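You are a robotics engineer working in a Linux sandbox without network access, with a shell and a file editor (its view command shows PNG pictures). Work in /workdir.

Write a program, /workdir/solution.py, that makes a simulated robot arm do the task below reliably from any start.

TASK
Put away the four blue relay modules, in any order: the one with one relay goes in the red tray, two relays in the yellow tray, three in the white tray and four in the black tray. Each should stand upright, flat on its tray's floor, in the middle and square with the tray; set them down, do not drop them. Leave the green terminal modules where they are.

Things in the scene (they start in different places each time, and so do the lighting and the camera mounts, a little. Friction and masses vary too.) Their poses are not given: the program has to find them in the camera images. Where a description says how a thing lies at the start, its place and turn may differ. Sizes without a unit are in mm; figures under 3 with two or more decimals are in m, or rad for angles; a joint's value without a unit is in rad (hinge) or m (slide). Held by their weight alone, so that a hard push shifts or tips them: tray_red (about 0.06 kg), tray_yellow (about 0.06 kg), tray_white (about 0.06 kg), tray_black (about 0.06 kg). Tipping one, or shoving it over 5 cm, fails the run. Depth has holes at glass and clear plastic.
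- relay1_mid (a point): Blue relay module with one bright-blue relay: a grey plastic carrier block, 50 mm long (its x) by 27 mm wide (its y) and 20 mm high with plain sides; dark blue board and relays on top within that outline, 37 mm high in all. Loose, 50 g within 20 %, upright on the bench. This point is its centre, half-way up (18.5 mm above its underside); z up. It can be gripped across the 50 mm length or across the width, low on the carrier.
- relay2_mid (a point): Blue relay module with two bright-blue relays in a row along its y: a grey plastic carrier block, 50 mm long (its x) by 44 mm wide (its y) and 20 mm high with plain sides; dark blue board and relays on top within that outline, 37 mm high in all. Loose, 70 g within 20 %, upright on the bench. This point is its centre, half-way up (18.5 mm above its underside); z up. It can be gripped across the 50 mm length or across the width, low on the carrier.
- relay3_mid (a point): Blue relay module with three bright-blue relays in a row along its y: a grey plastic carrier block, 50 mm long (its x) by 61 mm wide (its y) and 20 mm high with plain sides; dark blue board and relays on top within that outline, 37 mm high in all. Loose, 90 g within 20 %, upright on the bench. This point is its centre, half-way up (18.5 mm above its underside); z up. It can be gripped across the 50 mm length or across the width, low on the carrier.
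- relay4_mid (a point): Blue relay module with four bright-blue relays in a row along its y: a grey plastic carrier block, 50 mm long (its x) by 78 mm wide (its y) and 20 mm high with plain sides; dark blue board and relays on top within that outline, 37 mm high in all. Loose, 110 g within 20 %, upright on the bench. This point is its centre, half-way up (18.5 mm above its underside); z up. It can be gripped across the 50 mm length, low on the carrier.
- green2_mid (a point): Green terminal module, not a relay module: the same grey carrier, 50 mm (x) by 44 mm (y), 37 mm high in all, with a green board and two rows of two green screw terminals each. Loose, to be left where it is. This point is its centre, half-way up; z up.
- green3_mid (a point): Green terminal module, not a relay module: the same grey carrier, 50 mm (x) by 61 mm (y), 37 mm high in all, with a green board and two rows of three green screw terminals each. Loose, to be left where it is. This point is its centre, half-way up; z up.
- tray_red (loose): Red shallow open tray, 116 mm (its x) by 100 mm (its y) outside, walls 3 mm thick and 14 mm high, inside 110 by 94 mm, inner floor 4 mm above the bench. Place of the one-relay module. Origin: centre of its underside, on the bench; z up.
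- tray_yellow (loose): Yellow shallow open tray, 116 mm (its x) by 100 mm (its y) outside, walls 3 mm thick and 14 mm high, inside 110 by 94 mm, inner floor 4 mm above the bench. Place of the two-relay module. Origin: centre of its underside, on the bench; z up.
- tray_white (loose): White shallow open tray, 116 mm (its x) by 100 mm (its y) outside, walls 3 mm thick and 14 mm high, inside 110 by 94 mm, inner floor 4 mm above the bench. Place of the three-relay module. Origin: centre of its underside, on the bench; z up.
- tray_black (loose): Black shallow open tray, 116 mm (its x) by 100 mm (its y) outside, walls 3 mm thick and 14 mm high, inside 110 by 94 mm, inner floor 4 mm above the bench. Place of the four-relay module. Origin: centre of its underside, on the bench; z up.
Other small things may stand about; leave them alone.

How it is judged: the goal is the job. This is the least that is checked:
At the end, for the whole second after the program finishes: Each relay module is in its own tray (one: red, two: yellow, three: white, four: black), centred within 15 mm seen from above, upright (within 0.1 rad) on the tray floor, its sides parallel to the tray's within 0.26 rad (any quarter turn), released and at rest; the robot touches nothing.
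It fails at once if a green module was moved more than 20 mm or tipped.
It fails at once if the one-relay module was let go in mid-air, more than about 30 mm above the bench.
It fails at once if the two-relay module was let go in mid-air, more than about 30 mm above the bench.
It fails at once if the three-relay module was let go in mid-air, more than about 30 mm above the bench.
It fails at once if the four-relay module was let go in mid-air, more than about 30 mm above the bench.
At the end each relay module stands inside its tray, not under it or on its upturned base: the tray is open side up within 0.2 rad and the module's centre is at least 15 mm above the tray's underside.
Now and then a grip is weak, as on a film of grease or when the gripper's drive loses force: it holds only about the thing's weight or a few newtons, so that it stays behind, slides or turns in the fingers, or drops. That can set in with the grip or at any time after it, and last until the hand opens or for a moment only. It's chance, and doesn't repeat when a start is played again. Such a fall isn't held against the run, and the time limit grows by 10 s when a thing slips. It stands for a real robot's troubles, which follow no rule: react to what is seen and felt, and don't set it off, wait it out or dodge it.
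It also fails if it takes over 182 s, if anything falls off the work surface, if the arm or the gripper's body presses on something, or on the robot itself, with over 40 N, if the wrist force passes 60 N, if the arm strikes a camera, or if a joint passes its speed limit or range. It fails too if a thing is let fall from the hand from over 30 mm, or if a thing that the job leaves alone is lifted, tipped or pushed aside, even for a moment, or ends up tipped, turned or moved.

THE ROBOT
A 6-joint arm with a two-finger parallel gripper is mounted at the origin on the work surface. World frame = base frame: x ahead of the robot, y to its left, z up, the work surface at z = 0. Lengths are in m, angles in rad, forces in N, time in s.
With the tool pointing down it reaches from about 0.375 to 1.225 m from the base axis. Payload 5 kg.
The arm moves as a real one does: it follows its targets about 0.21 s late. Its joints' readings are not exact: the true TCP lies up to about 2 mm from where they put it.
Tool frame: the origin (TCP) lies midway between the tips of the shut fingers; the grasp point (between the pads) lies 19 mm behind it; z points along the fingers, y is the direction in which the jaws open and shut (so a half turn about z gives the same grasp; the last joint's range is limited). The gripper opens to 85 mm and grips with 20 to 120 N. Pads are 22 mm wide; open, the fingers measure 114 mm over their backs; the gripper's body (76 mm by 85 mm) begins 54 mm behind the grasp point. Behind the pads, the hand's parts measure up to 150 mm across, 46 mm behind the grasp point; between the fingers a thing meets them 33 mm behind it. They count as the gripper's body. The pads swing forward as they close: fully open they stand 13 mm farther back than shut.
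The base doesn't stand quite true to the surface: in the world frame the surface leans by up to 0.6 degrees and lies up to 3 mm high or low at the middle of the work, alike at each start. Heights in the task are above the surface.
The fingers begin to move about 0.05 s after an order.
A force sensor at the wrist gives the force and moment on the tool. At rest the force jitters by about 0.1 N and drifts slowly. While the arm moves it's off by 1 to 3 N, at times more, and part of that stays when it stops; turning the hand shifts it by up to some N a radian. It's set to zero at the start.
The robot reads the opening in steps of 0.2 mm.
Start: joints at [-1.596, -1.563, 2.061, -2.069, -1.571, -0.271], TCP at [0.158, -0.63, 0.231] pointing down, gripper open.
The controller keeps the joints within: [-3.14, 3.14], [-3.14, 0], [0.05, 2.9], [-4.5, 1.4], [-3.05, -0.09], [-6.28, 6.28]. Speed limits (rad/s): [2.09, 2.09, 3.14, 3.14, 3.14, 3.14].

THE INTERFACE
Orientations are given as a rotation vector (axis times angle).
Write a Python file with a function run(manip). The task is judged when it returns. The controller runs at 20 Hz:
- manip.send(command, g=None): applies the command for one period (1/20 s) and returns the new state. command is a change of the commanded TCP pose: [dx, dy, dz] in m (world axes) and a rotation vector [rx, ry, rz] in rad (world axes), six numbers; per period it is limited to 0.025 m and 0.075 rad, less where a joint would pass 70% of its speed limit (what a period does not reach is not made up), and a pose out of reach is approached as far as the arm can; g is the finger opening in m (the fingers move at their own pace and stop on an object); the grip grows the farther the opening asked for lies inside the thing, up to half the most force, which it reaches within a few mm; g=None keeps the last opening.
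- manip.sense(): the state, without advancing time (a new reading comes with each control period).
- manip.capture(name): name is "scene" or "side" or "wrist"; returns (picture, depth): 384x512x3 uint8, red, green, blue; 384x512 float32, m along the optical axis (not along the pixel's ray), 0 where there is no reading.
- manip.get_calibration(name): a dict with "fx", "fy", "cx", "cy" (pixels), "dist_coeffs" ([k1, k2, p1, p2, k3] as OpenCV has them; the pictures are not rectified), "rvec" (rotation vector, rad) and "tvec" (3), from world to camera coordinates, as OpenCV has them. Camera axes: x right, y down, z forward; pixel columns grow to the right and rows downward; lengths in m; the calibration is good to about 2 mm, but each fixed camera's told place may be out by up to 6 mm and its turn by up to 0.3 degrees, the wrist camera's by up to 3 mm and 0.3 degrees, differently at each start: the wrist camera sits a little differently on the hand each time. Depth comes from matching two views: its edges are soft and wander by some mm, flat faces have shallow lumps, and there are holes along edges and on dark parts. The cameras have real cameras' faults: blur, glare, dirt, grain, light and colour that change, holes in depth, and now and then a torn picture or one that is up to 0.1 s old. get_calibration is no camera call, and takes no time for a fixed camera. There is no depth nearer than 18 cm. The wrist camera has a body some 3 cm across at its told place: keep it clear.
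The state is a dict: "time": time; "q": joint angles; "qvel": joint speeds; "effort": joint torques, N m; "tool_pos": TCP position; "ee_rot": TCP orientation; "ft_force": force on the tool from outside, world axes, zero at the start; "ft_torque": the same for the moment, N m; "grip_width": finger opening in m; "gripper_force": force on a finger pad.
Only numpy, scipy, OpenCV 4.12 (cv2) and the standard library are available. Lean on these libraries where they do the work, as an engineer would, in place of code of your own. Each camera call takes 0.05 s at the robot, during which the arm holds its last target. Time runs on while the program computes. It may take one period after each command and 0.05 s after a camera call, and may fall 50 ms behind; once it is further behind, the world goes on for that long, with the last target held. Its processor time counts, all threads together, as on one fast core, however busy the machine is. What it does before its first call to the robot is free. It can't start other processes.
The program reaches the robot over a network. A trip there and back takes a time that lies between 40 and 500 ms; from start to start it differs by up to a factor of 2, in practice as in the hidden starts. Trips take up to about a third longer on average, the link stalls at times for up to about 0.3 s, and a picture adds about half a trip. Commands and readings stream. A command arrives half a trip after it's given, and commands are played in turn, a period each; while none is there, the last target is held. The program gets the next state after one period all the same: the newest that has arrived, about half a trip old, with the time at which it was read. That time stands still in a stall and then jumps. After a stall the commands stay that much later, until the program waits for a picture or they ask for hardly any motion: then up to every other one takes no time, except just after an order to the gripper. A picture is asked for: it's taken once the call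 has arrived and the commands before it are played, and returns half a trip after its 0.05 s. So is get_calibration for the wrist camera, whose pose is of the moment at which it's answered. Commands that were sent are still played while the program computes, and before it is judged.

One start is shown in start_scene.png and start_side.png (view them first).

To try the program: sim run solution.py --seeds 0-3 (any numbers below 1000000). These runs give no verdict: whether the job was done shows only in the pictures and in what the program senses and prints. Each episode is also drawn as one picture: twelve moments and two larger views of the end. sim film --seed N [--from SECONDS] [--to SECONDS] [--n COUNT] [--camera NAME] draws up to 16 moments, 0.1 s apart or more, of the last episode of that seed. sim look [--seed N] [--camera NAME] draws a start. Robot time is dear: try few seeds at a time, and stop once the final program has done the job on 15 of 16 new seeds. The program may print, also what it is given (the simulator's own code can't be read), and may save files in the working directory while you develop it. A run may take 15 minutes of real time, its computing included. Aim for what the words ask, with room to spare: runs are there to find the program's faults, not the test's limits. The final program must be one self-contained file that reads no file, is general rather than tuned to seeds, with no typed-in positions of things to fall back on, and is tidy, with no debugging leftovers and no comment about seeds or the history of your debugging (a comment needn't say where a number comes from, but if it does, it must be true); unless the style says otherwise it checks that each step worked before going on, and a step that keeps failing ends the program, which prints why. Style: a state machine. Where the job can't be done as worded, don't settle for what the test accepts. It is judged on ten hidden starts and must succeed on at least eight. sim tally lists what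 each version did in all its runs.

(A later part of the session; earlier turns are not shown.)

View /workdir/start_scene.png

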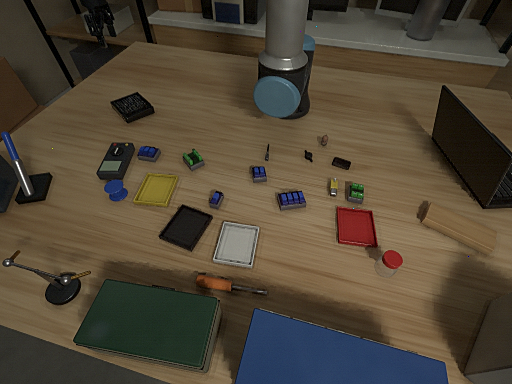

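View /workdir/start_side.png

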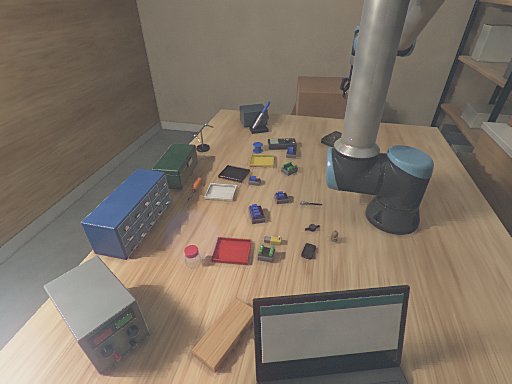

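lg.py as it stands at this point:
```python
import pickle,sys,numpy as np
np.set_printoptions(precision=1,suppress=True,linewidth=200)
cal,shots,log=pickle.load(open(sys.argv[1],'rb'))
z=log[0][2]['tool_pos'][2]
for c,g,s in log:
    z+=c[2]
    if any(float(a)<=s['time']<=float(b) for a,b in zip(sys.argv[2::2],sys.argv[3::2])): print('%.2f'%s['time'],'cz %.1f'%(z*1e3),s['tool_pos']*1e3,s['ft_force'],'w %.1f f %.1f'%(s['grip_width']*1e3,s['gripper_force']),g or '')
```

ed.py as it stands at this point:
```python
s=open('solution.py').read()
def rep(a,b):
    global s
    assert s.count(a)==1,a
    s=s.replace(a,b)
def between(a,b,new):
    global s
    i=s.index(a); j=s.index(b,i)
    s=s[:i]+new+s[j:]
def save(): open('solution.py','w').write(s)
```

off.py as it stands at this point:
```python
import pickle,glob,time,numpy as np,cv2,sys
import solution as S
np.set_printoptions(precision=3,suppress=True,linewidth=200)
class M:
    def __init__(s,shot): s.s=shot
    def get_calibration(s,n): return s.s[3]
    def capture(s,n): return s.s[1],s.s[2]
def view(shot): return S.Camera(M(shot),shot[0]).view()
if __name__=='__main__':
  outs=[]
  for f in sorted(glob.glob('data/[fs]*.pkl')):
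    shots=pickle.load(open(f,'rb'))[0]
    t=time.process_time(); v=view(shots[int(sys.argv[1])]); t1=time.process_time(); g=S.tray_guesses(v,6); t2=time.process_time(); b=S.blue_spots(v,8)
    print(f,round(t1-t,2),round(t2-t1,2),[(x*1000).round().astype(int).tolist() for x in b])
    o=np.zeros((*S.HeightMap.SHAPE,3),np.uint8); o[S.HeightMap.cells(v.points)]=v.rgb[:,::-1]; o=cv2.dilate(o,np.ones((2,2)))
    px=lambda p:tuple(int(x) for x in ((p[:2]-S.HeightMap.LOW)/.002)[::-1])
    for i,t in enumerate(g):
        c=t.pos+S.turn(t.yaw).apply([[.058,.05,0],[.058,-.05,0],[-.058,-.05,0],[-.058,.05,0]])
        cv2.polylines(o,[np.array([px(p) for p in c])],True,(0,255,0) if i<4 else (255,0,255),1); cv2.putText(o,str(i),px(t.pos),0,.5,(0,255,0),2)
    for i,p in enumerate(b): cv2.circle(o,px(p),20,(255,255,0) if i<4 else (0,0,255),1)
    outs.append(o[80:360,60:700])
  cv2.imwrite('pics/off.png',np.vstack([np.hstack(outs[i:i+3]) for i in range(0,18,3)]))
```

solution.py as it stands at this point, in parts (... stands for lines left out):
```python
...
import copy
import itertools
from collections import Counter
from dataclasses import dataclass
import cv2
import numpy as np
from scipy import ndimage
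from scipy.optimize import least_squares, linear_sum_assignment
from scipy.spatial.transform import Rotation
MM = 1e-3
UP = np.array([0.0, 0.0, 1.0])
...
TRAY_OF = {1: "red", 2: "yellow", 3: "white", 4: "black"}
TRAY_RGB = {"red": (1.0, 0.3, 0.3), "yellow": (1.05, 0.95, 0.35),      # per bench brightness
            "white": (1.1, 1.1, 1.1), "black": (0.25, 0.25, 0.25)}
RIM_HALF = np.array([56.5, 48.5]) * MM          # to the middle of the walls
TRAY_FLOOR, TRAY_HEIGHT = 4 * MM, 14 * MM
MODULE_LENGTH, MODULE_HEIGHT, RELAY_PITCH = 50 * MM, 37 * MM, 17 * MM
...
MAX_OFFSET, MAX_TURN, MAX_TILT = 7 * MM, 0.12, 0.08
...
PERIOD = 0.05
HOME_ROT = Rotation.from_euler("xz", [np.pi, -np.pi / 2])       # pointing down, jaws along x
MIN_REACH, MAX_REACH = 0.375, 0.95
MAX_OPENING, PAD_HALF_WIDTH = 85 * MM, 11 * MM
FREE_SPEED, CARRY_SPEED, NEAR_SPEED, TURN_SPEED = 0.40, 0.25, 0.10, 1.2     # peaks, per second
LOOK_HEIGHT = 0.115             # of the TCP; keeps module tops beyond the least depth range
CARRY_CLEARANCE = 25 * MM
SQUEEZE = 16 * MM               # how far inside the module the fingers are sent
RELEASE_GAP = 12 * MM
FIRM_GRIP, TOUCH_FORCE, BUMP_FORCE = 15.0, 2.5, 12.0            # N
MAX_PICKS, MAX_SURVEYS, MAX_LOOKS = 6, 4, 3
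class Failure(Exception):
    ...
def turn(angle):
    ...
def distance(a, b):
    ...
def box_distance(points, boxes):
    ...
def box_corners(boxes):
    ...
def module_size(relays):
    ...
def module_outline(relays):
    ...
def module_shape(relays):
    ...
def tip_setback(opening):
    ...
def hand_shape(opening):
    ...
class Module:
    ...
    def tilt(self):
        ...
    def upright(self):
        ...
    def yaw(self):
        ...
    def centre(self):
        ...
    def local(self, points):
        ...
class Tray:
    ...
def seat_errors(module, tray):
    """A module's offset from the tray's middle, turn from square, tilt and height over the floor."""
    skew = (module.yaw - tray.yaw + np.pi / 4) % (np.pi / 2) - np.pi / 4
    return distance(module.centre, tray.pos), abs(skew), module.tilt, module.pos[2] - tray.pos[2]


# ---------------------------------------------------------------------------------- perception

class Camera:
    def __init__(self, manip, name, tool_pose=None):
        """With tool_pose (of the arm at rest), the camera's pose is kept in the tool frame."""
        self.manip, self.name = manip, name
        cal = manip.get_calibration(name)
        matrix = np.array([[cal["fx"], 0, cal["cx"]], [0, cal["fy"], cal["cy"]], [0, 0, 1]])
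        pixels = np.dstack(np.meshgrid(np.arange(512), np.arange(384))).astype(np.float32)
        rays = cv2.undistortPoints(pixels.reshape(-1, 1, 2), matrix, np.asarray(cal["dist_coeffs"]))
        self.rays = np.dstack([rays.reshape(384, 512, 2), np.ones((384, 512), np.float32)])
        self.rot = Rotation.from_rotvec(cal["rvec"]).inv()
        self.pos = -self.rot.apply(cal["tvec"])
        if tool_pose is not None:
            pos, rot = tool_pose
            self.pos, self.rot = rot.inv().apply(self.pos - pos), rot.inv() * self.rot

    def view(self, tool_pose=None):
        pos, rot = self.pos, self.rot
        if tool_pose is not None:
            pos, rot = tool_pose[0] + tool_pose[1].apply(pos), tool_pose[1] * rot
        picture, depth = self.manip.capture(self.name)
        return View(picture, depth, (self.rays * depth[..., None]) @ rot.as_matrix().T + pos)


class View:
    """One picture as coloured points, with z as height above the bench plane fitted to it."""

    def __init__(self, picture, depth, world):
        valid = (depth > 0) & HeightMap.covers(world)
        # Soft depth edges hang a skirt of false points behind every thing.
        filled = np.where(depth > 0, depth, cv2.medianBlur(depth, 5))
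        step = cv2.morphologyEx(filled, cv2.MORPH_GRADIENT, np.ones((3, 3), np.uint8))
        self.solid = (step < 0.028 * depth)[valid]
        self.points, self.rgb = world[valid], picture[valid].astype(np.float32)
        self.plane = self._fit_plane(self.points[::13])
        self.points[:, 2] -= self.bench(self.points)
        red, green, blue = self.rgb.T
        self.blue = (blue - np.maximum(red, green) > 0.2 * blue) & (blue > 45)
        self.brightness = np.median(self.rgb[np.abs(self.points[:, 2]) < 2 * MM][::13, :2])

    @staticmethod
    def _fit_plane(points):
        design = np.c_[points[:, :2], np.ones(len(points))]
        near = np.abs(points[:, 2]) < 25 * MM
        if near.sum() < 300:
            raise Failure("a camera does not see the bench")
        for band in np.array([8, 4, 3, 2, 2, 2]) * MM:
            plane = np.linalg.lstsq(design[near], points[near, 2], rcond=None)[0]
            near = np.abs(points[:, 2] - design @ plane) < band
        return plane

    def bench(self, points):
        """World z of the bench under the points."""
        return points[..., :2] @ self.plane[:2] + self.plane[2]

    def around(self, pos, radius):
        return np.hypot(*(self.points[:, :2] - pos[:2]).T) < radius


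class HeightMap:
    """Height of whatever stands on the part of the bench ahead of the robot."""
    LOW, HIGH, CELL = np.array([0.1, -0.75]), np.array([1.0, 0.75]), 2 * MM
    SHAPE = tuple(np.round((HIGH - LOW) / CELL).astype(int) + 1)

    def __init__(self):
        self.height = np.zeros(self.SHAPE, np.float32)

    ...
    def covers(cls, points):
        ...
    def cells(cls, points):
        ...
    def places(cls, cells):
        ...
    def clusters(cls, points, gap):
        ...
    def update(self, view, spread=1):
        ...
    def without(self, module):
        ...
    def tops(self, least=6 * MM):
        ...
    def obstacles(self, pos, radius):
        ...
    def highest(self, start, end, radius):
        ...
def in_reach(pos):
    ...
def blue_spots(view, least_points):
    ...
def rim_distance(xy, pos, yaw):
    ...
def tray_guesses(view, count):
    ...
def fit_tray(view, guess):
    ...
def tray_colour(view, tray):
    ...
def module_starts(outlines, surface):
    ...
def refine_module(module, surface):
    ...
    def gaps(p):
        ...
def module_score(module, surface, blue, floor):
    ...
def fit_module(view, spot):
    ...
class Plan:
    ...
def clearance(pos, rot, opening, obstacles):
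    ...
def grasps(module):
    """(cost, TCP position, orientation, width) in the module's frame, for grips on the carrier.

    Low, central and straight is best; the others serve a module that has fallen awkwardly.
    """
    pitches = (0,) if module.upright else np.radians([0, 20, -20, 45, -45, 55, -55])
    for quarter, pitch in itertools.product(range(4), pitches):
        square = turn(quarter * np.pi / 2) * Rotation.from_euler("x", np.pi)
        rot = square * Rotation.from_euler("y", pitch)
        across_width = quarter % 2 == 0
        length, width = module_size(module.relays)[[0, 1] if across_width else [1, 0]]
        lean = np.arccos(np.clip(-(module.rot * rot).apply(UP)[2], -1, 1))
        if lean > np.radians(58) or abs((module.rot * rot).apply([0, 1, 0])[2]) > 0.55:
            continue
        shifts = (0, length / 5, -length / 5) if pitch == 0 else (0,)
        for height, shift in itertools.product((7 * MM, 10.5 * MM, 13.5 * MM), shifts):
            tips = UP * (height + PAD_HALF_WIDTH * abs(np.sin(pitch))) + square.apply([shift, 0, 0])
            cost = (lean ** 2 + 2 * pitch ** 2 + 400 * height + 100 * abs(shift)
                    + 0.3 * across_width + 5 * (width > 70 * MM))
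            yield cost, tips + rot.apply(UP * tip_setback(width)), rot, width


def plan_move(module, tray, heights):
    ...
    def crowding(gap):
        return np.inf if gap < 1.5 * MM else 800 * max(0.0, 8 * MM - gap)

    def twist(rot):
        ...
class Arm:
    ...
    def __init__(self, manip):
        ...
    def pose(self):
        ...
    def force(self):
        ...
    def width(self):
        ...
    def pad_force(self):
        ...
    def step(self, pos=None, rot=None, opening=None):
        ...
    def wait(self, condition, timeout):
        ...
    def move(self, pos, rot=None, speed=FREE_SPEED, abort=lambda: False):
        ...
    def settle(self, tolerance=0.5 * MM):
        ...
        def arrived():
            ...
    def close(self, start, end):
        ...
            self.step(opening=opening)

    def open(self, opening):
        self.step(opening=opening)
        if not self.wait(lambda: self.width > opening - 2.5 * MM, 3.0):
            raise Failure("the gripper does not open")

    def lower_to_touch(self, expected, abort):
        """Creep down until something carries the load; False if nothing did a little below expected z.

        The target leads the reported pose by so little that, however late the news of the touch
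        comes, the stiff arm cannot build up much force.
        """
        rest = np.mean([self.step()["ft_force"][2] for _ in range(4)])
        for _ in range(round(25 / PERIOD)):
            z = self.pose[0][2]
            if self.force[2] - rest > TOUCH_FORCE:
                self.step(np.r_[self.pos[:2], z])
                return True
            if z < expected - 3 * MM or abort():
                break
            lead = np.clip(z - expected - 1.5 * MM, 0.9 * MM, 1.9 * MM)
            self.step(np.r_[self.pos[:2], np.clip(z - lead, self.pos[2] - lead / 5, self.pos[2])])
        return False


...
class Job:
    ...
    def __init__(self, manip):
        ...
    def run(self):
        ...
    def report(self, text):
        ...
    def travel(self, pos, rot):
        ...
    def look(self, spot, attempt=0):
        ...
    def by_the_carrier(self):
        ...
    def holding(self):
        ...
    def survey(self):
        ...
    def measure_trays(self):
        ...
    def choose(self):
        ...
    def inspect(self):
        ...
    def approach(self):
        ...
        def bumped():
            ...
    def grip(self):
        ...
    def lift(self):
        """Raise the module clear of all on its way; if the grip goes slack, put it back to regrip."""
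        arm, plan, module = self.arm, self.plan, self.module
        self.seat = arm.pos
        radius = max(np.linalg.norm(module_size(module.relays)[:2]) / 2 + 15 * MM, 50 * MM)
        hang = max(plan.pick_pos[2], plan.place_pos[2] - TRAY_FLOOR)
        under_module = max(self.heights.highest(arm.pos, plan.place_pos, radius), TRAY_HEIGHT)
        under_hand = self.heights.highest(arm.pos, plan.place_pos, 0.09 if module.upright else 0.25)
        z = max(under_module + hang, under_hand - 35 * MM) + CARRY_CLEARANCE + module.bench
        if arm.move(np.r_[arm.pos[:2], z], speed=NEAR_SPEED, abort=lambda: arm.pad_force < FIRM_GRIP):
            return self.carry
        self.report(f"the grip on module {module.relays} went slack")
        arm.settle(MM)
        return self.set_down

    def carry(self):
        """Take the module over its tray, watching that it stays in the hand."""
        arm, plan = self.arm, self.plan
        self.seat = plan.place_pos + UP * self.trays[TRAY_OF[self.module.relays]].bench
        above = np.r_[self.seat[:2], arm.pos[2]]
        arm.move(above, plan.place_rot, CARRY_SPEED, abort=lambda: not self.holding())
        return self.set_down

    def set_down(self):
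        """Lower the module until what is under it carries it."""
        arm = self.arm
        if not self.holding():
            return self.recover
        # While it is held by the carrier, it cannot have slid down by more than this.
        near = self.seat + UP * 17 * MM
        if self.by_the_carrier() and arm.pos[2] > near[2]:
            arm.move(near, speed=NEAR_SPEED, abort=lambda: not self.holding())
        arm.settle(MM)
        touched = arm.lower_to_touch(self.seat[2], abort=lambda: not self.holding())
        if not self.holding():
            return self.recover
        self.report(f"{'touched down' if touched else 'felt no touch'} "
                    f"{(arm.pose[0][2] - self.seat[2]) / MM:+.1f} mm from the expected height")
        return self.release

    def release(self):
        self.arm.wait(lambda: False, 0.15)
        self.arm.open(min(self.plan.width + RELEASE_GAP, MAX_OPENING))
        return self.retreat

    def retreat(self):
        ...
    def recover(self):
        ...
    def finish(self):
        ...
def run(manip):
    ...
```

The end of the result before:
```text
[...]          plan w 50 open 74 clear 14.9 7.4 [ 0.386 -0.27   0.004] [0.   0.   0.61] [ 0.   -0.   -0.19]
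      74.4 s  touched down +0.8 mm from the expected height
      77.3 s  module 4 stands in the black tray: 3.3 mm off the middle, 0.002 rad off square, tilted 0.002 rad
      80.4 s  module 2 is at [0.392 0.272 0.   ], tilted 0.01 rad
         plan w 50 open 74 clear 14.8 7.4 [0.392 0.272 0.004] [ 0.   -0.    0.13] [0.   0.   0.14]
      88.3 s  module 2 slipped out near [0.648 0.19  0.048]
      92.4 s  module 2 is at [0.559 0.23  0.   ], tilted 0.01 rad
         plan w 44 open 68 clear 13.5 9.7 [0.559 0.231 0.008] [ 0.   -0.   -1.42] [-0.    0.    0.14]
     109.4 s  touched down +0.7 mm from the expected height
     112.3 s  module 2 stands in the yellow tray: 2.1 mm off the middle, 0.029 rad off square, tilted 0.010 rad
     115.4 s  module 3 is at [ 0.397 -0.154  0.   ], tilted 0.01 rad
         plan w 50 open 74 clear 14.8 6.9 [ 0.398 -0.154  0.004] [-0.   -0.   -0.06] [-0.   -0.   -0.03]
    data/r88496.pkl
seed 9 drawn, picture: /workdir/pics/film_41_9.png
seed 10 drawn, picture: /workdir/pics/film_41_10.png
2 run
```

```bash
cd /workdir; python3 lg.py data/r88496.pkl 121.8 125; python3 lg.py data/r89805.pkl 94.5 96 | awk 'NR%2==0';  sim film --seed 10 --from 122 --to 124.1 --n 8 --camera wrist; sim film --seed 10 --from 28 --to 54 --n 12 --camera side
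```

```text
121.83 cz 68.6 [ 398.7 -153.4   67.4] [-0.6  0.6 -0.5] w 48.6 f 61.9 
121.89 cz 68.6 [ 400.4 -153.2   67.8] [-0.2  0.1 -0.8] w 48.6 f 61.9 
121.94 cz 68.6 [ 402.8 -152.9   68.1] [-0.   0.2 -0.9] w 48.6 f 61.9 
121.98 cz 68.6 [ 405.4 -152.7   68.3] [-0.5  0.3 -0.6] w 48.6 f 61.9 
121.98 cz 68.6 [ 405.4 -152.7   68.3] [-0.5  0.3 -0.6] w 48.6 f 61.9 
122.01 cz 68.6 [ 407.3 -152.5   68.3] [-0.4  0.8 -0.3] w 48.6 f 61.9 
122.06 cz 68.6 [ 411.8 -152.1   68.5] [-0.5  0.6 -0.7] w 48.6 f 61.9 
122.16 cz 68.6 [ 423.7 -151.    68.7] [-0.4  0.5 -0.7] w 48.6 f 61.9 
122.21 cz 68.6 [ 430.9 -150.3   68.7] [ 0.7  0.7 -0.1] w 48.6 f 61.9 
122.29 cz 68.6 [ 444.8 -149.    68.8] [-0.1  0.2 -0.9] w 48.6 f 61.9 
122.34 cz 68.6 [ 454.1 -148.1   68.9] [ 0.2  0.8 -1. ] w 48.6 f 61.9 
122.40 cz 68.6 [ 465.9 -147.    69. ] [-0.3  1.  -0.8] w 48.6 f 61.9 
122.45 cz 68.6 [ 476.5 -146.    69. ] [-0.1  0.4 -1.1] w 48.6 f 61.9 
122.50 cz 68.6 [ 487.6 -144.9   69.1] [-0.   1.2 -0.7] w 48.6 f 61.9 
122.55 cz 68.6 [ 499.2 -143.8   69.1] [ 0.   0.5 -0.5] w 48.6 f 61.9 
122.60 cz 68.6 [ 511.  -142.6   69.1] [-0.   0.5 -1.3] w 48.6 f 61.9 
122.62 cz 68.6 [ 517.  -142.    69.1] [ 1.   0.6 -2.5] w 48.6 f 61.9 
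122.67 cz 68.6 [ 529.1 -140.8   69.1] [ 1.   1.2 -1.1] w 48.6 f 61.9 
122.72 cz 68.6 [ 541.2 -139.5   69.1] [ 0.1  1.  -1.2] w 48.6 f 61.9 0.052000000000000005
122.81 cz 68.6 [ 561.3 -137.4   69.1] [ 0.4  1.4 -0.5] w 48.6 f 61.9 
122.86 cz 68.6 [ 573.1 -136.2   69.1] [ 0.8  0.8 -0.8] w 48.6 f 61.9 
122.91 cz 68.6 [ 584.7 -135.    69. ] [ 0.1 -0.1 -0.3] w 48.6 f 61.9 
122.96 cz 68.6 [ 595.8 -133.8   69. ] [-0.6 -0.6 -1.4] w 48.6 f 61.9 0.034
122.98 cz 68.1 [ 601.2 -133.2   69. ] [-0.2  0.1 -1.7] w 48.6 f 61.9 
123.03 cz 66.5 [ 609.8 -132.2   69. ] [ 0.2  0.9 -0.6] w 48.6 f 61.9 
123.08 cz 63.9 [ 619.7 -131.1   68.9] [ 0.1  0.6 -0.3] w 48.6 f 61.9 
123.14 cz 60.5 [ 631.7 -129.8   68.8] [ 0.5  1.  -0.9] w 48.6 f 61.9 
123.19 cz 56.4 [ 639.9 -128.9   68.8] [ 0.5  0.8 -0.7] w 49.9 f 8.8 
123.23 cz 51.8 [ 646.1 -128.2   68.8] [ 0.1  0.3 -0.5] w 52.0 f 0.0 
123.28 cz 47.0 [ 652.7 -127.5   68.8] [0.2 0.6 0.1] w 52.0 f 0.0 
123.33 cz 42.3 [ 658.3 -126.8   68.8] [0.6 0.  0.1] w 52.0 f 0.0 
123.41 cz 37.7 [ 664.9 -126.1   68.7] [1.2 0.3 0.1] w 48.4 f 0.0 
123.46 cz 33.6 [ 667.9 -125.7   68.7] [0.8 0.1 0.5] w 41.2 f 0.0 
123.50 cz 30.2 [ 669.8 -125.5   68.6] [0.4 0.3 0.2] w 35.3 f 0.0 
123.55 cz 30.2 [ 671.4 -125.3   68.2] [0.4 0.6 0.5] w 34.0 f 0.0 
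123.60 cz 30.2 [ 672.4 -125.2   67.3] [0.3 0.5 0.6] w 34.0 f 0.0 
123.65 cz 30.2 [ 673.1 -125.1   65.7] [0.1 0.3 1. ] w 34.0 f 0.0 
123.70 cz 30.2 [ 673.5 -125.1   63.5] [0.3 0.4 1. ] w 34.0 f 0.0 
123.73 cz 30.2 [ 673.7 -125.    61.6] [0.3 0.1 0.8] w 34.0 f 0.0 
123.76 cz 30.2 [ 673.8 -125.    60. ] [0.4 0.5 0.7] w 34.0 f 0.0 
123.81 cz 30.2 [ 673.9 -125.    56.4] [-0.1  0.9  0.5] w 34.0 f 0.0 
94.56 cz 24.0 [611.8 -75.   25.7] [-0.9 -1.6 -0.4] w 44.4 f 61.1 
94.67 cz 23.6 [611.8 -75.   25.3] [-1.  -1.7 -0.4] w 44.4 f 61.1 
94.76 cz 23.2 [611.8 -75.   24.9] [-1.1 -1.6 -0.5] w 44.4 f 61.1 
94.85 cz 22.9 [611.8 -75.   24.6] [-0.9 -1.3 -0.4] w 44.4 f 61.1 
94.96 cz 22.5 [611.8 -75.   24.2] [-0.9 -1.4 -0.5] w 44.4 f 61.1 
95.07 cz 22.1 [611.8 -75.   23.8] [-0.7 -1.6 -0.8] w 44.4 f 61.1 
95.17 cz 21.7 [611.8 -75.   23.4] [-1.1 -1.3 -0.6] w 44.4 f 61.1 
95.22 cz 21.3 [611.8 -75.   23.2] [-0.7 -1.3 -0.5] w 44.4 f 61.1 
95.31 cz 21.2 [611.8 -75.   22.9] [-0.9 -1.5 -0.6] w 44.4 f 61.1 
95.41 cz 20.9 [611.9 -75.1  22.7] [-1.9 -1.8  3.6] w 44.4 f 62.1 
95.58 cz 22.7 [612.1 -75.2  22.3] [-4.7 -1.1 12.6] w 44.4 f 66.2 
95.66 cz 22.7 [612.3 -75.2  22.2] [-6.  -0.4 16.8] w 44.4 f 68.8 
95.74 cz 22.7 [612.4 -75.3  22.1] [-6.7 -0.3 19.6] w 44.4 f 70.7 
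95.83 cz 22.7 [612.5 -75.3  22.1] [-6.1 -0.  18.6] w 44.4 f 71.9 
95.92 cz 22.7 [612.4 -75.2  22.4] [ 0.  -1.7  3.4] w 44.4 f 65.7 
picture: /workdir/pics/part_2_10.png
picture: /workdir/pics/part_3_10.png
```

View /workdir/pics/part_2_10.png

View /workdir/pics/part_3_10.png

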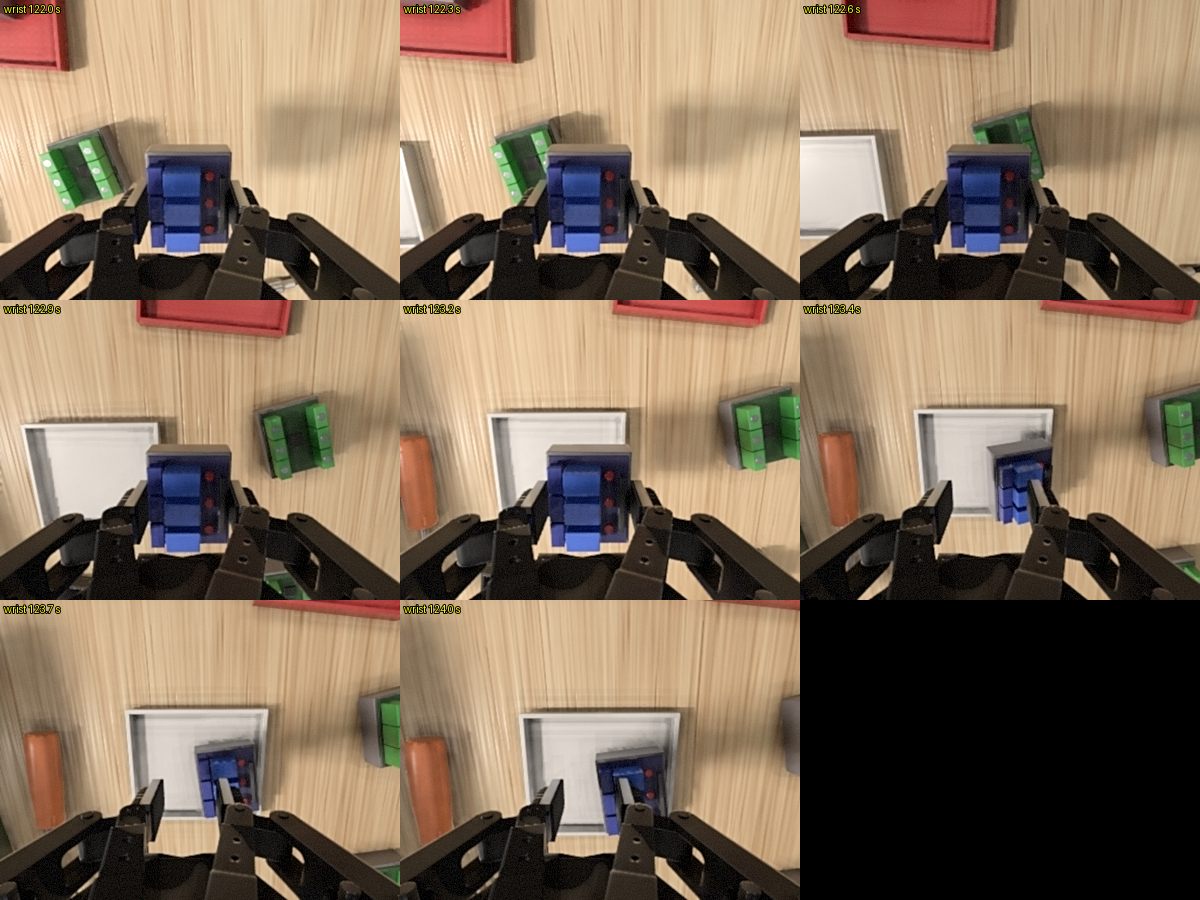

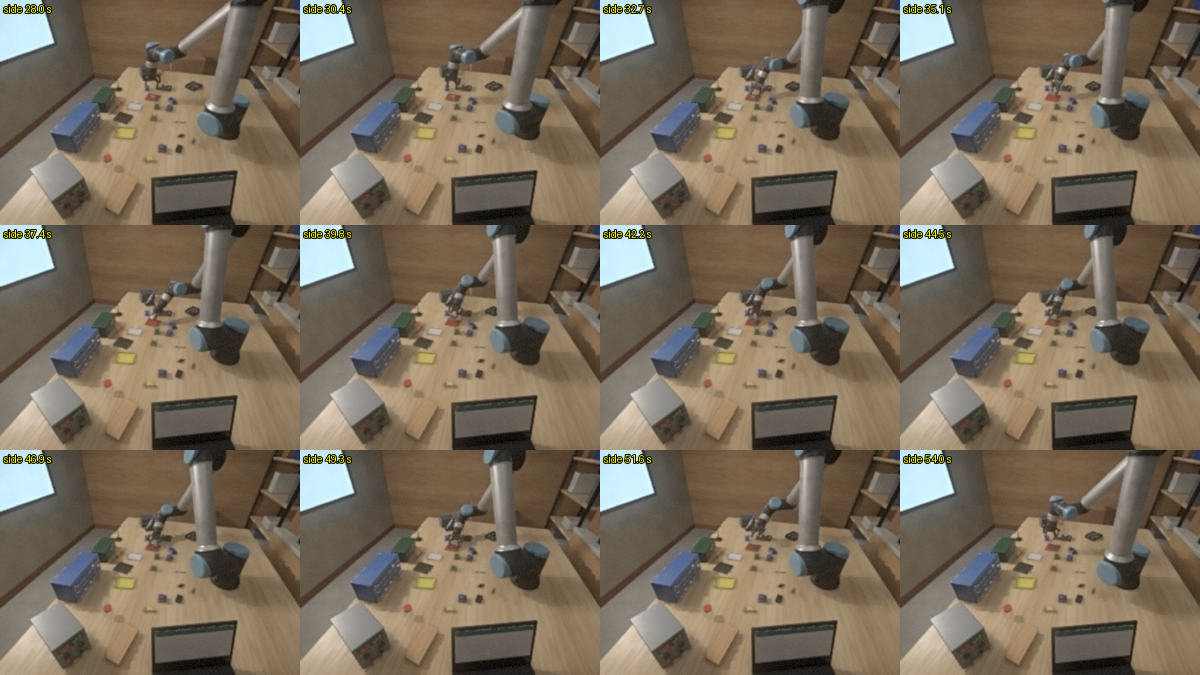

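```bash
cd /workdir; python3 - <<'E'
from ed import *
between("        rest = np.mean([self.step()","\n\n# ----",'''        rest = self.mean_lift()
        for _ in range(round(30 / PERIOD)):
            z = self.pose[0][2]
            if self.force[2] - rest > TOUCH_FORCE:
                self.step(np.r_[self.pos[:2], z])
                if self.mean_lift() - rest > 0.7 * TOUCH_FORCE:         # it lasts, so it is no jolt
                    return True
            elif z < expected - 3 * MM or abort():
                return False
            else:
                lead = np.clip(z - expected - 1.5 * MM, 0.9 * MM, 2.5 * MM)
                self.step(np.r_[self.pos[:2], np.clip(z - lead, self.pos[2] - lead / 5, self.pos[2])])
        raise Failure("the arm does not come down")
''')
rep('''    def lower_to_touch(''','''    def mean_lift(self):
        """The upward force on the tool, averaged over a few periods."""
        return np.mean([self.step()["ft_force"][2] for _ in range(4)])

    def lower_to_touch(''')
between('''        arm.move(above, plan.place_rot''','''        arm.settle(MM)
        touched''','''        if arm.move(above, plan.place_rot, CARRY_SPEED, abort=lambda: not self.holding()):
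            return self.set_down
        return self.recover

    def set_down(self):
        """Lower the module until what is under it carries it."""
        arm = self.arm
        # Lower than this, the fingers could meet a module that has just slid or fallen.
        near = self.seat + UP * (MODULE_HEIGHT + 2 * MM)
        if arm.pos[2] > near[2]:
            arm.move(np.r_[arm.pos[:2], near[2]], speed=NEAR_SPEED, abort=lambda: not self.holding())
''')
rep('''        self.arm.wait(lambda: False, 0.15)
''','''        """Open just enough to let go; wider, the fingers would meet the tray's walls."""
''')
rep("else 800 * max(0.0, 8 * MM - gap)","else 0.1 * max(0.0, 8 - gap / MM) ** 2")
rep('''        for height, shift in itertools.product((7 * MM, 10.5 * MM, 13.5 * MM), shifts):''','''        for height, shift in itertools.product(TIP_HEIGHT_COST, shifts):''')
rep("400 * height +","TIP_HEIGHT_COST[height] +")
rep('''SQUEEZE = ''','''TIP_HEIGHT_COST = {7 * MM: 0.0, 10.5 * MM: 1.2, 13.5 * MM: 3.5}   # fingertips over a module's underside
SQUEEZE = ''')
save()
E
(cat solution.py tail.py drop.py; echo "FR={1:lambda t:.02,3:lambda t:.04}") > dev.py; sim run dev.py --seeds 10; sed -n '/^class Arm/,$p' solution.py
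```

```text
seed 10: ran (142.77 s, 1.05 s of it while the program computed)
  peaks (forces smoothed over 0.04 s; joint_speed as a share of its limit): {'wrist_N': 21.95, 'joint_speed': 0.42}
  printed:
      15.7 s  module 1 is at [0.48  0.125 0.   ], tilted 0.01 rad
         plan w 50 open 74 clear 14.8 7.2 [0.48  0.125 0.004] [ 0.  -0.  -0.3] [ 0.    0.   -0.13]
      25.7 s  module 1 slipped out near [ 0.56  -0.294  0.047]
      29.7 s  module 1 is at [ 0.568 -0.273  0.017], tilted 1.41 rad
         plan w 50 open 74 clear 2.7 6.6 [ 0.57  -0.261  0.017] [-0.62  0.04 -0.12] [ 0.78 -0.05 -0.12]
      49.6 s  touched down +0.3 mm from the expected height
      53.1 s  module 1 stands in the red tray: 2.9 mm off the middle, 0.021 rad off square, tilted 0.012 rad
      55.5 s  module 4 is at [ 0.386 -0.27   0.   ], tilted 0.01 rad
         plan w 50 open 74 clear 14.8 7.1 [ 0.386 -0.27   0.004] [ 0.  -0.   0.6] [ 0.    0.   -0.19]
      76.8 s  touched down +0.8 mm from the expected height
      79.5 s  module 4 stands in the black tray: 3.4 mm off the middle, 0.001 rad off square, tilted 0.001 rad
      82.7 s  module 2 is at [0.392 0.272 0.   ], tilted 0.01 rad
         plan w 50 open 74 clear 14.8 6.9 [0.392 0.272 0.004] [ 0.   -0.    0.12] [ 0.   -0.    0.14]
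     101.2 s  touched down +0.4 mm from the expected height
     104.0 s  module 2 stands in the yellow tray: 2.3 mm off the middle, 0.004 rad off square, tilted 0.015 rad
     107.1 s  module 3 is at [ 0.398 -0.154 -0.   ], tilted 0.00 rad
         plan w 50 open 74 clear 14.8 7.7 [ 0.398 -0.154  0.004] [ 0.   -0.   -0.05] [ 0.   -0.   -0.03]
     115.9 s  module 3 slipped out near [ 0.674 -0.125  0.048]
     119.9 s  module 3 is at [ 0.646 -0.118  0.004], tilted 0.01 rad
         plan w 50 open 74 clear 9.4 9.5 [ 0.645 -0.105  0.011] [-0.   -0.    0.07] [ 0.    0.   -0.02]
     137.8 s  touched down +0.3 mm from the expected height
     140.6 s  module 3 stands in the white tray: 1.5 mm off the middle, 0.004 rad off square, tilted 0.004 rad
     140.6 s  all four modules are put away
    data/r88496.pkl
seed 10 drawn, picture: /workdir/pics/film_42_10.png
1 run
class Arm:
    """Keeps track of the commanded TCP pose (pos, rot) and of the newest state."""

    def __init__(self, manip):
        self.manip, self.state = manip, manip.sense()
        self.pos, self.rot = self.pose

    @property
    def pose(self):
        return np.array(self.state["tool_pos"]), Rotation.from_rotvec(self.state["ee_rot"])

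    @property
    def force(self):
        return np.array(self.state["ft_force"])

    @property
    def width(self):
        return self.state["grip_width"]

    @property
    def pad_force(self):
        return self.state["gripper_force"]

    def step(self, pos=None, rot=None, opening=None):
        pos, rot = self.pos if pos is None else pos, self.rot if rot is None else rot
        self.state = self.manip.send(np.r_[pos - self.pos, (rot * self.rot.inv()).as_rotvec()], opening)
        self.pos, self.rot = pos, rot
        return self.state

    def wait(self, condition, timeout):
        for _ in range(round(timeout / PERIOD)):
            self.step()
            if condition():
                return True
        return False

    def move(self, pos, rot=None, speed=FREE_SPEED, abort=lambda: False):
        """Send a smooth straight move; False if it was aborted. Does not wait for the arm."""
        start = self.pos
        # Interpolating relative to the home orientation keeps the last joint from winding up.
        first, last = ((r * HOME_ROT.inv()).as_rotvec() for r in (self.rot, self.rot if rot is None else rot))
        length, angle = np.linalg.norm(pos - start), np.linalg.norm(last - first)
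        duration = max(np.pi / 2 * max(length / speed, angle / TURN_SPEED), 2 * np.sqrt(length))
        for phase in np.linspace(0, np.pi, int(duration / PERIOD) + 2)[1:]:
            share = (1 - np.cos(phase)) / 2
            self.step(start + share * (pos - start), Rotation.from_rotvec(first + share * (last - first)) * HOME_ROT)
            if abort():
                return False
        return True

    def settle(self, tolerance=0.5 * MM):
        """Wait for the arm to arrive, making up for any motion that the controller cut short."""
        def arrived():
            pos, rot = self.pose
            return np.linalg.norm(pos - self.pos) < tolerance and (rot * self.rot.inv()).magnitude() < 8 * tolerance

        goal = self.pos, self.rot
        for _ in range(2):
            if self.wait(arrived, 2.5):
                return
            self.pos, self.rot = self.pose
            self.move(*goal, speed=NEAR_SPEED)
        raise Failure(f"the arm does not reach {np.round(goal[0], 3)}")

    def close(self, start, end):
        """Close the fingers gently: they swing forward as they meet a thing, and press it down."""
        for opening in np.linspace(start, end, round((start - end) / (3 * MM)) + 1)[1:]:
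            self.step(opening=opening)

    def open(self, opening):
        self.step(opening=opening)
        if not self.wait(lambda: self.width > opening - 2.5 * MM, 3.0):
            raise Failure("the gripper does not open")

    def mean_lift(self):
        """The upward force on the tool, averaged over a few periods."""
        return np.mean([self.step()["ft_force"][2] for _ in range(4)])

    def lower_to_touch(self, expected, abort):
        """Creep down until something carries the load; False if nothing did a little below expected z.

        The target leads the reported pose by so little that, however late the news of the touch
        comes, the stiff arm cannot build up much force.
        """
        rest = self.mean_lift()
        for _ in range(round(30 / PERIOD)):
            z = self.pose[0][2]
            if self.force[2] - rest > TOUCH_FORCE:
                self.step(np.r_[self.pos[:2], z])
                if self.mean_lift() - rest > 0.7 * TOUCH_FORCE:         # it lasts, so it is no jolt
                    return True
            elif z < expected - 3 * MM or abort():
                return False
            else:
                lead = np.clip(z - expected - 1.5 * MM, 0.9 * MM, 2.5 * MM)
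                self.step(np.r_[self.pos[:2], np.clip(z - lead, self.pos[2] - lead / 5, self.pos[2])])
        raise Failure("the arm does not come down")


# ------------------------------------------------------------------------------- state machine

class Job:
    """Each state is a method that does one step, checks it and returns the next state."""

    def __init__(self, manip):
        self.arm = Arm(manip)
        self.parking = self.arm.pose
        self.wrist = Camera(manip, "wrist", self.arm.pose)
        self.fixed = [Camera(manip, name) for name in ("scene", "side")]
        self.heights = HeightMap()
        self.trays = {}             # by colour
        self.guesses = []           # trays as a fixed camera saw them
        self.spots = []             # places still to be inspected for a module
        self.later = []             # the same, but unlikely or put off
        self.done = set()           # relay counts of the modules seen put away
        self.module = self.plan = None
        self.seat = None            # where the TCP should be when the held module touches down
        self.surveys, self.picks = 0, Counter()

    def run(self):
        state = self.survey
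        while state is not None:
            state = state()

    def report(self, text):
        print(f"{self.arm.state['time']:6.1f} s  {text}")

    # Helpers

    def travel(self, pos, rot):
        """Move the empty hand to a pose, over whatever stands on the way."""
        arm = self.arm
        safe = max(self.heights.highest(arm.pos, pos, 0.09) + 30 * MM, LOOK_HEIGHT - 30 * MM)
        if arm.pos[2] < safe - 5 * MM:
            arm.move(np.r_[arm.pos[:2], safe])
        arm.move(np.r_[pos[:2], max(pos[2], safe)], rot)
        if pos[2] < safe:
            arm.move(pos)

    def look(self, spot, attempt=0):
        """A wrist view from straight above the spot; later attempts change the viewpoint."""
        rot = turn(0.6 * np.arctan2(spot[1], spot[0]) + 0.35 * attempt) * HOME_ROT
        pos = spot[:2] - rot.apply(self.wrist.pos)[:2] * (1 - 0.25 * (attempt > 0))
        pos *= max(1.0, MIN_REACH / np.linalg.norm(pos))
        z = max(LOOK_HEIGHT + 20 * MM * attempt, self.heights.highest(pos, pos, 0.09) + 30 * MM)
        self.travel(np.r_[pos, z], rot)
        self.arm.step(opening=MAX_OPENING)
        self.arm.settle()
        view = self.wrist.view(self.arm.pose)
        self.heights.update(view)
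        return view

    def by_the_carrier(self):
        """Whether the fingers stand as far apart as on the carrier; the pads give a little."""
        return -4 * MM < self.arm.width - self.plan.width < 1.5 * MM

    def holding(self):
        """Whether anything keeps the fingers from closing."""
        return self.arm.width > self.plan.width - SQUEEZE + 2.5 * MM or self.arm.pad_force > 3

    # States

    def survey(self):
        """Find the candidates with a fixed camera, the arm out of its way."""
        if self.surveys == MAX_SURVEYS:
            missing = f"modules {sorted(set(TRAY_OF) - self.done)}" if self.trays else "all four trays"
            raise Failure(f"cannot find {missing}")
        if self.surveys:
            self.travel(*self.parking)
            self.arm.settle(3 * MM)
        view = self.fixed[self.surveys % 2].view()
        self.surveys += 1
        self.heights.update(view, spread=3)
        filled = [self.trays[TRAY_OF[relays]].pos for relays in self.done]
        spots = [spot for spot in blue_spots(view, 8) if all(distance(spot, pos) > 35 * MM for pos in filled)]
        missing = len(TRAY_OF) - len(self.done)
        self.spots, self.later = spots[:missing], spots[missing:missing + 2]
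        if self.trays:
            return self.choose
        self.guesses = tray_guesses(view, 6)
        return self.measure_trays

    def measure_trays(self):
        """Look at the likeliest trays until four are confirmed, and tell them apart by colour."""
        trays, colours = [], []
        for guess in sorted(self.guesses[:4], key=lambda guess: guess.pos[1]) + self.guesses[4:]:
            for attempt in range(2):
                view = self.look(guess.pos, attempt)
                tray = fit_tray(view, guess)
                if tray is not None:
                    break
            if tray is not None and all(distance(tray.pos, other.pos) > 60 * MM for other in trays):
                trays.append(tray)
                colours.append(tray_colour(view, tray))
            if len(trays) == len(TRAY_RGB):
                mismatch = ((np.array(list(TRAY_RGB.values()))[:, None] - colours) ** 2).sum(2)
                self.trays = {name: trays[i] for name, i in zip(TRAY_RGB, linear_sum_assignment(mismatch)[1])}
                return self.choose
        self.report(f"only {len(trays)} trays confirmed")
        return self.survey

    def choose(self):
        """Go on with the nearest place not yet inspected."""
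        if self.spots:
            self.spots.sort(key=lambda spot: distance(spot, self.arm.pos))
            return self.inspect
        if len(self.done) == len(TRAY_OF):
            return self.finish
        if self.later:
            self.spots = [self.later.pop(0)]
            return self.inspect
        return self.survey

    def inspect(self):
        """Measure the module at the first spot, and the trays near it; is it put away?"""
        spot, module = self.spots.pop(0), None
        for attempt in range(MAX_LOOKS):
            view = self.look(spot, attempt)
            found = [blue for blue in blue_spots(view, 40) if distance(blue, spot) < 45 * MM]
            if found:
                aim, spot = spot, min(found, key=lambda blue: distance(blue, spot))
                if distance(aim, spot) < 30 * MM:           # else it may not be wholly in view
                    module = fit_module(view, spot)
            if module is not None or (attempt and not found):
                break
        for name, tray in self.trays.items():
            if distance(tray.pos, spot) < 0.1:
                self.trays[name] = fit_tray(view, tray) or tray
        if module is None:
            self.report(f"no relay module at {np.round(spot[:2], 3)}")
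            return self.choose
        self.module = module
        self.spots = [other for other in self.spots if distance(other, module.centre) > 25 * MM]
        name = TRAY_OF[module.relays]
        offset, skew, tilt, lift = seat_errors(module, self.trays[name])
        if offset < MAX_OFFSET and skew < MAX_TURN and tilt < MAX_TILT and abs(lift) < 3 * MM:
            self.report(f"module {module.relays} stands in the {name} tray: {offset / MM:.1f} mm off "
                        f"the middle, {skew:.3f} rad off square, tilted {tilt:.3f} rad")
            self.done.add(module.relays)
            return self.choose
        self.report(f"module {module.relays} is at {np.round(module.pos, 3)}, tilted {tilt:.2f} rad")
        self.done.discard(module.relays)
        if module.upright:          # it stands flat, so the fitted tilt is only noise
            module.pos, module.rot = module.centre - UP * MODULE_HEIGHT / 2, turn(module.yaw)
        return self.approach

    def approach(self):
        """Choose the grasp and bring the open fingers around the module."""
        arm, module = self.arm, self.module
        self.picks[module.relays] += 1
        if self.picks[module.relays] > MAX_PICKS:
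            raise Failure(f"module {module.relays} is not in its tray after {MAX_PICKS} tries")
        self.plan = plan = plan_move(module, self.trays[TRAY_OF[module.relays]], self.heights.without(module))
        if plan is None:
            self.report(f"no room to move module {module.relays} yet")
            self.later.append(module.centre)
            return self.choose
        goal = plan.pick_pos + UP * module.bench
        arm.step(opening=plan.opening)
        self.travel(goal - plan.pick_rot.apply(UP * 55 * MM), plan.pick_rot)
        arm.settle(2 * MM)
        rest = arm.force

        def bumped():
            return np.linalg.norm(arm.force - rest) > BUMP_FORCE

        if arm.move(goal, speed=NEAR_SPEED, abort=bumped):
            arm.wait(lambda: bumped() or np.linalg.norm(arm.pose[0] - goal) < MM, 2.5)
        if bumped():
            self.report("the fingers met something on the way down")
            return self.retreat
        return self.grip

    def grip(self):
        """Close the fingers; they must stop firmly at the module's width."""
        arm, plan = self.arm, self.plan
        arm.close(plan.opening, plan.width - SQUEEZE)
        if arm.wait(lambda: arm.pad_force > FIRM_GRIP and self.by_the_carrier(), 1.5):
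            self.heights = self.heights.without(self.module)
            return self.lift
        self.report(f"bad grip: {arm.width / MM:.1f} mm, {arm.pad_force:.0f} N")
        return self.release

    def lift(self):
        """Raise the module clear of all on its way; if the grip goes slack, put it back to regrip."""
        arm, plan, module = self.arm, self.plan, self.module
        self.seat = arm.pos
        radius = max(np.linalg.norm(module_size(module.relays)[:2]) / 2 + 15 * MM, 50 * MM)
        hang = max(plan.pick_pos[2], plan.place_pos[2] - TRAY_FLOOR)
        under_module = max(self.heights.highest(arm.pos, plan.place_pos, radius), TRAY_HEIGHT)
        under_hand = self.heights.highest(arm.pos, plan.place_pos, 0.09 if module.upright else 0.25)
        z = max(under_module + hang, under_hand - 35 * MM) + CARRY_CLEARANCE + module.bench
        if arm.move(np.r_[arm.pos[:2], z], speed=NEAR_SPEED, abort=lambda: arm.pad_force < FIRM_GRIP):
            return self.carry
        self.report(f"the grip on module {module.relays} went slack")
        arm.settle(MM)
        return self.set_down

    def carry(self):
        """Take the module over its tray, watching that it stays in the hand."""
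        arm, plan = self.arm, self.plan
        self.seat = plan.place_pos + UP * self.trays[TRAY_OF[self.module.relays]].bench
        above = np.r_[self.seat[:2], arm.pos[2]]
        if arm.move(above, plan.place_rot, CARRY_SPEED, abort=lambda: not self.holding()):
            return self.set_down
        return self.recover

    def set_down(self):
        """Lower the module until what is under it carries it."""
        arm = self.arm
        # Lower than this, the fingers could meet a module that has just slid or fallen.
        near = self.seat + UP * (MODULE_HEIGHT + 2 * MM)
        if arm.pos[2] > near[2]:
            arm.move(np.r_[arm.pos[:2], near[2]], speed=NEAR_SPEED, abort=lambda: not self.holding())
        arm.settle(MM)
        touched = arm.lower_to_touch(self.seat[2], abort=lambda: not self.holding())
        if not self.holding():
            return self.recover
        self.report(f"{'touched down' if touched else 'felt no touch'} "
                    f"{(arm.pose[0][2] - self.seat[2]) / MM:+.1f} mm from the expected height")
        return self.release

    def release(self):
        """Open just enough to let go; wider, the fingers would meet the tray's walls."""
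        self.arm.open(min(self.plan.width + RELEASE_GAP, MAX_OPENING))
        return self.retreat

    def retreat(self):
        """Draw the fingers back from the module, then have another look at it."""
        arm = self.arm
        self.spots.insert(0, arm.pos)
        arm.move(arm.pos - arm.rot.apply(UP * 50 * MM), speed=2 * NEAR_SPEED)
        return self.inspect

    def recover(self):
        """The module has left the hand: look for it there, and recheck what it may have hit."""
        where = self.arm.pose[0]
        self.report(f"module {self.module.relays} slipped out near {np.round(where, 3)}")
        self.arm.move(self.arm.pos + UP * 30 * MM)
        view = self.look(where, attempt=1)
        near = [spot for spot in blue_spots(view, 40) if distance(spot, where) < 0.15]
        self.spots = near + [spot for spot in self.spots if all(distance(spot, new) > 30 * MM for new in near)]
        return self.choose

    def finish(self):
        self.report("all four modules are put away")


def run(manip):
    try:
        Job(manip).run()
    except Failure as failure:
        print(f"stopped: {failure}")
```

```bash
cd /workdir; python3 - <<'E'
from off import *
for f in sorted(glob.glob('data/[fs]*.pkl'))[::3]:
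    for sh in pickle.load(open(f,'rb'))[0][:2]:
        v=view(sh); p=v.points[v.solid]; q=p[(p[:,2]>.1)&(p[:,0]<.4)&(p[:,1]<.4)]
        print(sh[0],np.sort(q[:,0])[[-1,-5,-20]],end=' ')
    print()
from ed import *
import ed
rep('''    """Height of whatever stands on the part of the bench ahead of the robot."""
    LOW, HIGH, CELL = np.array([0.1, -0.75])''','''    """Height of whatever stands on the part of the bench ahead of the parked arm."""
    LOW, HIGH, CELL = np.array([0.28, -0.75])''')
rep('''            self.step(start + share * (pos - start), Rotation.from_rotvec(first + share * (last - first)) * HOME_ROT)
''','''            point = start + share * (pos - start)
            point[:2] *= max(1.0, keep_out / np.hypot(*point[:2]))
            self.step(point, Rotation.from_rotvec(first + share * (last - first)) * HOME_ROT)
''')
rep('''        """Send a smooth straight move; False if it was aborted. Does not wait for the arm."""
        start = self.pos
''','''        """Send a smooth move, straight but for skirting the base; False if it was aborted.

        Does not wait for the arm to arrive.
        """
        start = self.pos
        keep_out = min(MIN_REACH + 0.02, np.hypot(*start[:2]), np.hypot(*pos[:2]))
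''')
save()
E
python3 off.py 0 | cut -c1-140 | tail -6; cp pics/off.png pics/off0.png; python3 off.py 1 | cut -c1-170
cat > miss.py <<'E'

_sv=Job.survey
def survey(self):
    r=_sv(self); print('survey',self.surveys,self.arm.state['time'],np.round(self.spots,2).tolist(),np.round(self.later,2).tolist())
    if self.surveys==1: self.spots=sorted(self.spots,key=lambda s:s[1])[1:]
    return r
Job.survey=survey
E
cat solution.py tail.py miss.py > dev.py; sim run dev.py --seeds 11
```

```text
scene [0.276 0.274 0.273] side [0.264 0.264 0.26 ] 
scene [0.276 0.274 0.273] side [0.265 0.264 0.259] 
scene [0.268 0.266 0.265] side [0.262 0.259 0.257] 
scene [0.277 0.275 0.272] side [0.263 0.262 0.259] 
scene [0.27  0.269 0.268] side [0.266 0.264 0.261] 
scene [0.271 0.27  0.268] side [0.271 0.268 0.267] 
data/f91709.pkl 0.03 0.16 [[417, -241, 30], [447, 93, 30], [429, -131, 30], [473, -339, 31], [554, -371, 38]]
data/f94921.pkl 0.03 0.15 [[432, 349, 30], [442, 4, 30], [471, -112, 31], [431, 228, 32], [615, -389, 38]]
data/s0.pkl 0.03 0.15 [[349, 345, 29], [419, -111, 31], [545, -351, 32], [383, -281, 27], [633, -364, 39]]
data/s1.pkl 0.04 0.16 [[445, -111, 28], [446, -342, 32], [449, 355, 32], [464, -222, 32], [621, -354, 39]]
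data/s2.pkl 0.05 0.21 [[507, -455, 29], [505, -109, 32], [475, 355, 32], [449, -233, 32], [648, -375, 39]]
data/s3.pkl 0.04 0.22 [[363, -267, 31], [591, 7, 31], [521, -89, 31], [512, -206, 28], [651, -427, 39]]
data/f100747.pkl 0.04 0.15 [[485, 71, 30], [424, -35, 28], [526, -112, 28], [382, 323, 32], [600, -388, 35], [374, 658, 41], [322, 646, 42], [676, 658, 74]]
data/f103994.pkl 0.03 0.16 [[489, -40, 30], [499, -146, 28], [496, 330, 33], [378, 217, 26], [700, -395, 36]]
data/f104786.pkl 0.05 0.15 [[503, -317, 30], [480, 157, 28], [412, -299, 27], [524, -181, 32], [621, -423, 33]]
data/f110778.pkl 0.03 0.16 [[451, 14, 30], [432, -221, 28], [471, -321, 31], [462, 354, 25], [673, -377, 36], [328, 641, 58]]
data/f133654.pkl 0.04 0.16 [[489, -372, 29], [428, 0, 31], [520, 14, 27], [562, 169, 33], [674, -407, 33]]
data/f62165.pkl 0.03 0.17 [[510, 439, 29], [430, -256, 29], [514, -213, 31], [553, -68, 25], [744, -439, 34], [738, -402, 34]]
data/f68016.pkl 0.04 0.16 [[471, -270, 29], [420, 228, 30], [493, 370, 31], [350, -299, 23], [638, -361, 37]]
data/f68093.pkl 0.03 0.15 [[407, 201, 30], [584, -66, 28], [494, 240, 32], [659, -409, 32], [485, -444, 25]]
data/f73720.pkl 0.03 0.15 [[354, -282, 31], [488, -168, 28], [423, 132, 31], [506, -298, 34], [656, -411, 37]]
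data/f88496.pkl 0.03 0.16 [[393, 279, 30], [385, -256, 31], [397, -137, 28], [479, 129, 27], [641, -420, 34]]
data/f89805.pkl 0.03 0.14 [[483, -313, 29], [471, -52, 27], [432, -135, 27], [690, -389, 34], [365, -245, 34]]
data/f91440.pkl 0.03 0.15 [[352, 325, 29], [556, -31, 30], [538, -374, 32], [715, -427, 35], [452, 18, 24]]
data/f91709.pkl 0.03 0.14 [[433, -127, 29], [446, 97, 31], [417, -241, 27], [477, -343, 27], [551, -367, 36]]
data/f94921.pkl 0.03 0.14 [[622, -416, 30], [446, 5, 32], [442, 229, 32], [473, -104, 33], [433, 349, 34], [619, -379, 35]]
data/s0.pkl 0.03 0.15 [[343, 354, 30], [540, -330, 30], [415, -103, 28], [384, -279, 28], [628, -359, 35]]
data/s1.pkl 0.03 0.16 [[467, -216, 30], [450, 363, 31], [449, -104, 28], [450, -332, 32], [624, -347, 36]]
data/s2.pkl 0.04 0.15 [[443, -222, 29], [502, -103, 27], [473, 358, 33], [506, -456, 25], [644, -369, 37]]
data/s3.pkl 0.03 0.15 [[512, -208, 30], [519, -97, 35], [364, -266, 35], [590, 10, 36], [651, -436, 39], [298, 631, 53]]
seed 11: ran (110.89 s, 1.25 s of it while the program computed)
  peaks (forces smoothed over 0.04 s; joint_speed as a share of its limit): {'wrist_N': 23.13, 'joint_speed': 0.33}
  printed:
    survey 1 0.0 [[0.38, 0.21, 0.03], [0.49, -0.16, 0.03], [0.48, -0.05, 0.03], [0.49, 0.32, 0.03]] [[0.69, -0.4, 0.04]]
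      12.0 s  module 4 is at [0.485 0.327 0.   ], tilted 0.00 rad
         plan w 50 open 74 clear 14.8 6.6 [0.485 0.327 0.004] [ 0.   -0.    0.43] [ 0.   -0.   -0.24]
      29.8 s  touched down +0.5 mm from the expected height
      32.2 s  module 4 stands in the black tray: 1.9 mm off the middle, 0.009 rad off square, tilted 0.002 rad
      34.3 s  module 3 is at [ 0.476 -0.041  0.   ], tilted 0.01 rad
         plan w 50 open 74 clear 14.8 6.8 [ 0.476 -0.041  0.004] [ 0.   -0.   -0.04] [ 0.   -0.   -0.01]
      48.6 s  touched down +4.9 mm from the expected height
      51.0 s  module 3 stands in the white tray: 1.2 mm off the middle, 0.001 rad off square, tilted 0.011 rad
      53.8 s  module 1 is at [ 0.369  0.215 -0.   ], tilted 0.01 rad
         plan w 50 open 74 clear 14.7 7.4 [0.369 0.215 0.004] [ 0.   -0.    0.06] [ 0.    0.   -0.18]
      69.8 s  touched down +0.4 mm from the expected height
      72.4 s  module 1 stands in the red tray: 1.9 mm off the middle, 0.010 rad off square, tilted 0.009 rad
      79.3 s  no relay module at [ 0.69  -0.403]
    survey 2 82.875 [[0.71, -0.42, 0.03]] [[0.5, -0.15, 0.03], [0.7, -0.39, 0.04]]
      90.1 s  no relay module at [ 0.69  -0.402]
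      92.7 s  module 2 is at [ 0.488 -0.152 -0.   ], tilted 0.01 rad
         plan w 50 open 74 clear 14.7 7.2 [ 0.488 -0.152  0.004] [ 0.   -0.   -0.29] [ 0.    0.   -0.14]
     106.5 s  touched down +6.0 mm from the expected height
     108.9 s  module 2 stands in the yellow tray: 1.4 mm off the middle, 0.008 rad off square, tilted 0.006 rad
     108.9 s  all four modules are put away
    data/r103994.pkl
seed 11 drawn, picture: /workdir/pics/film_43_11.png
1 run
```

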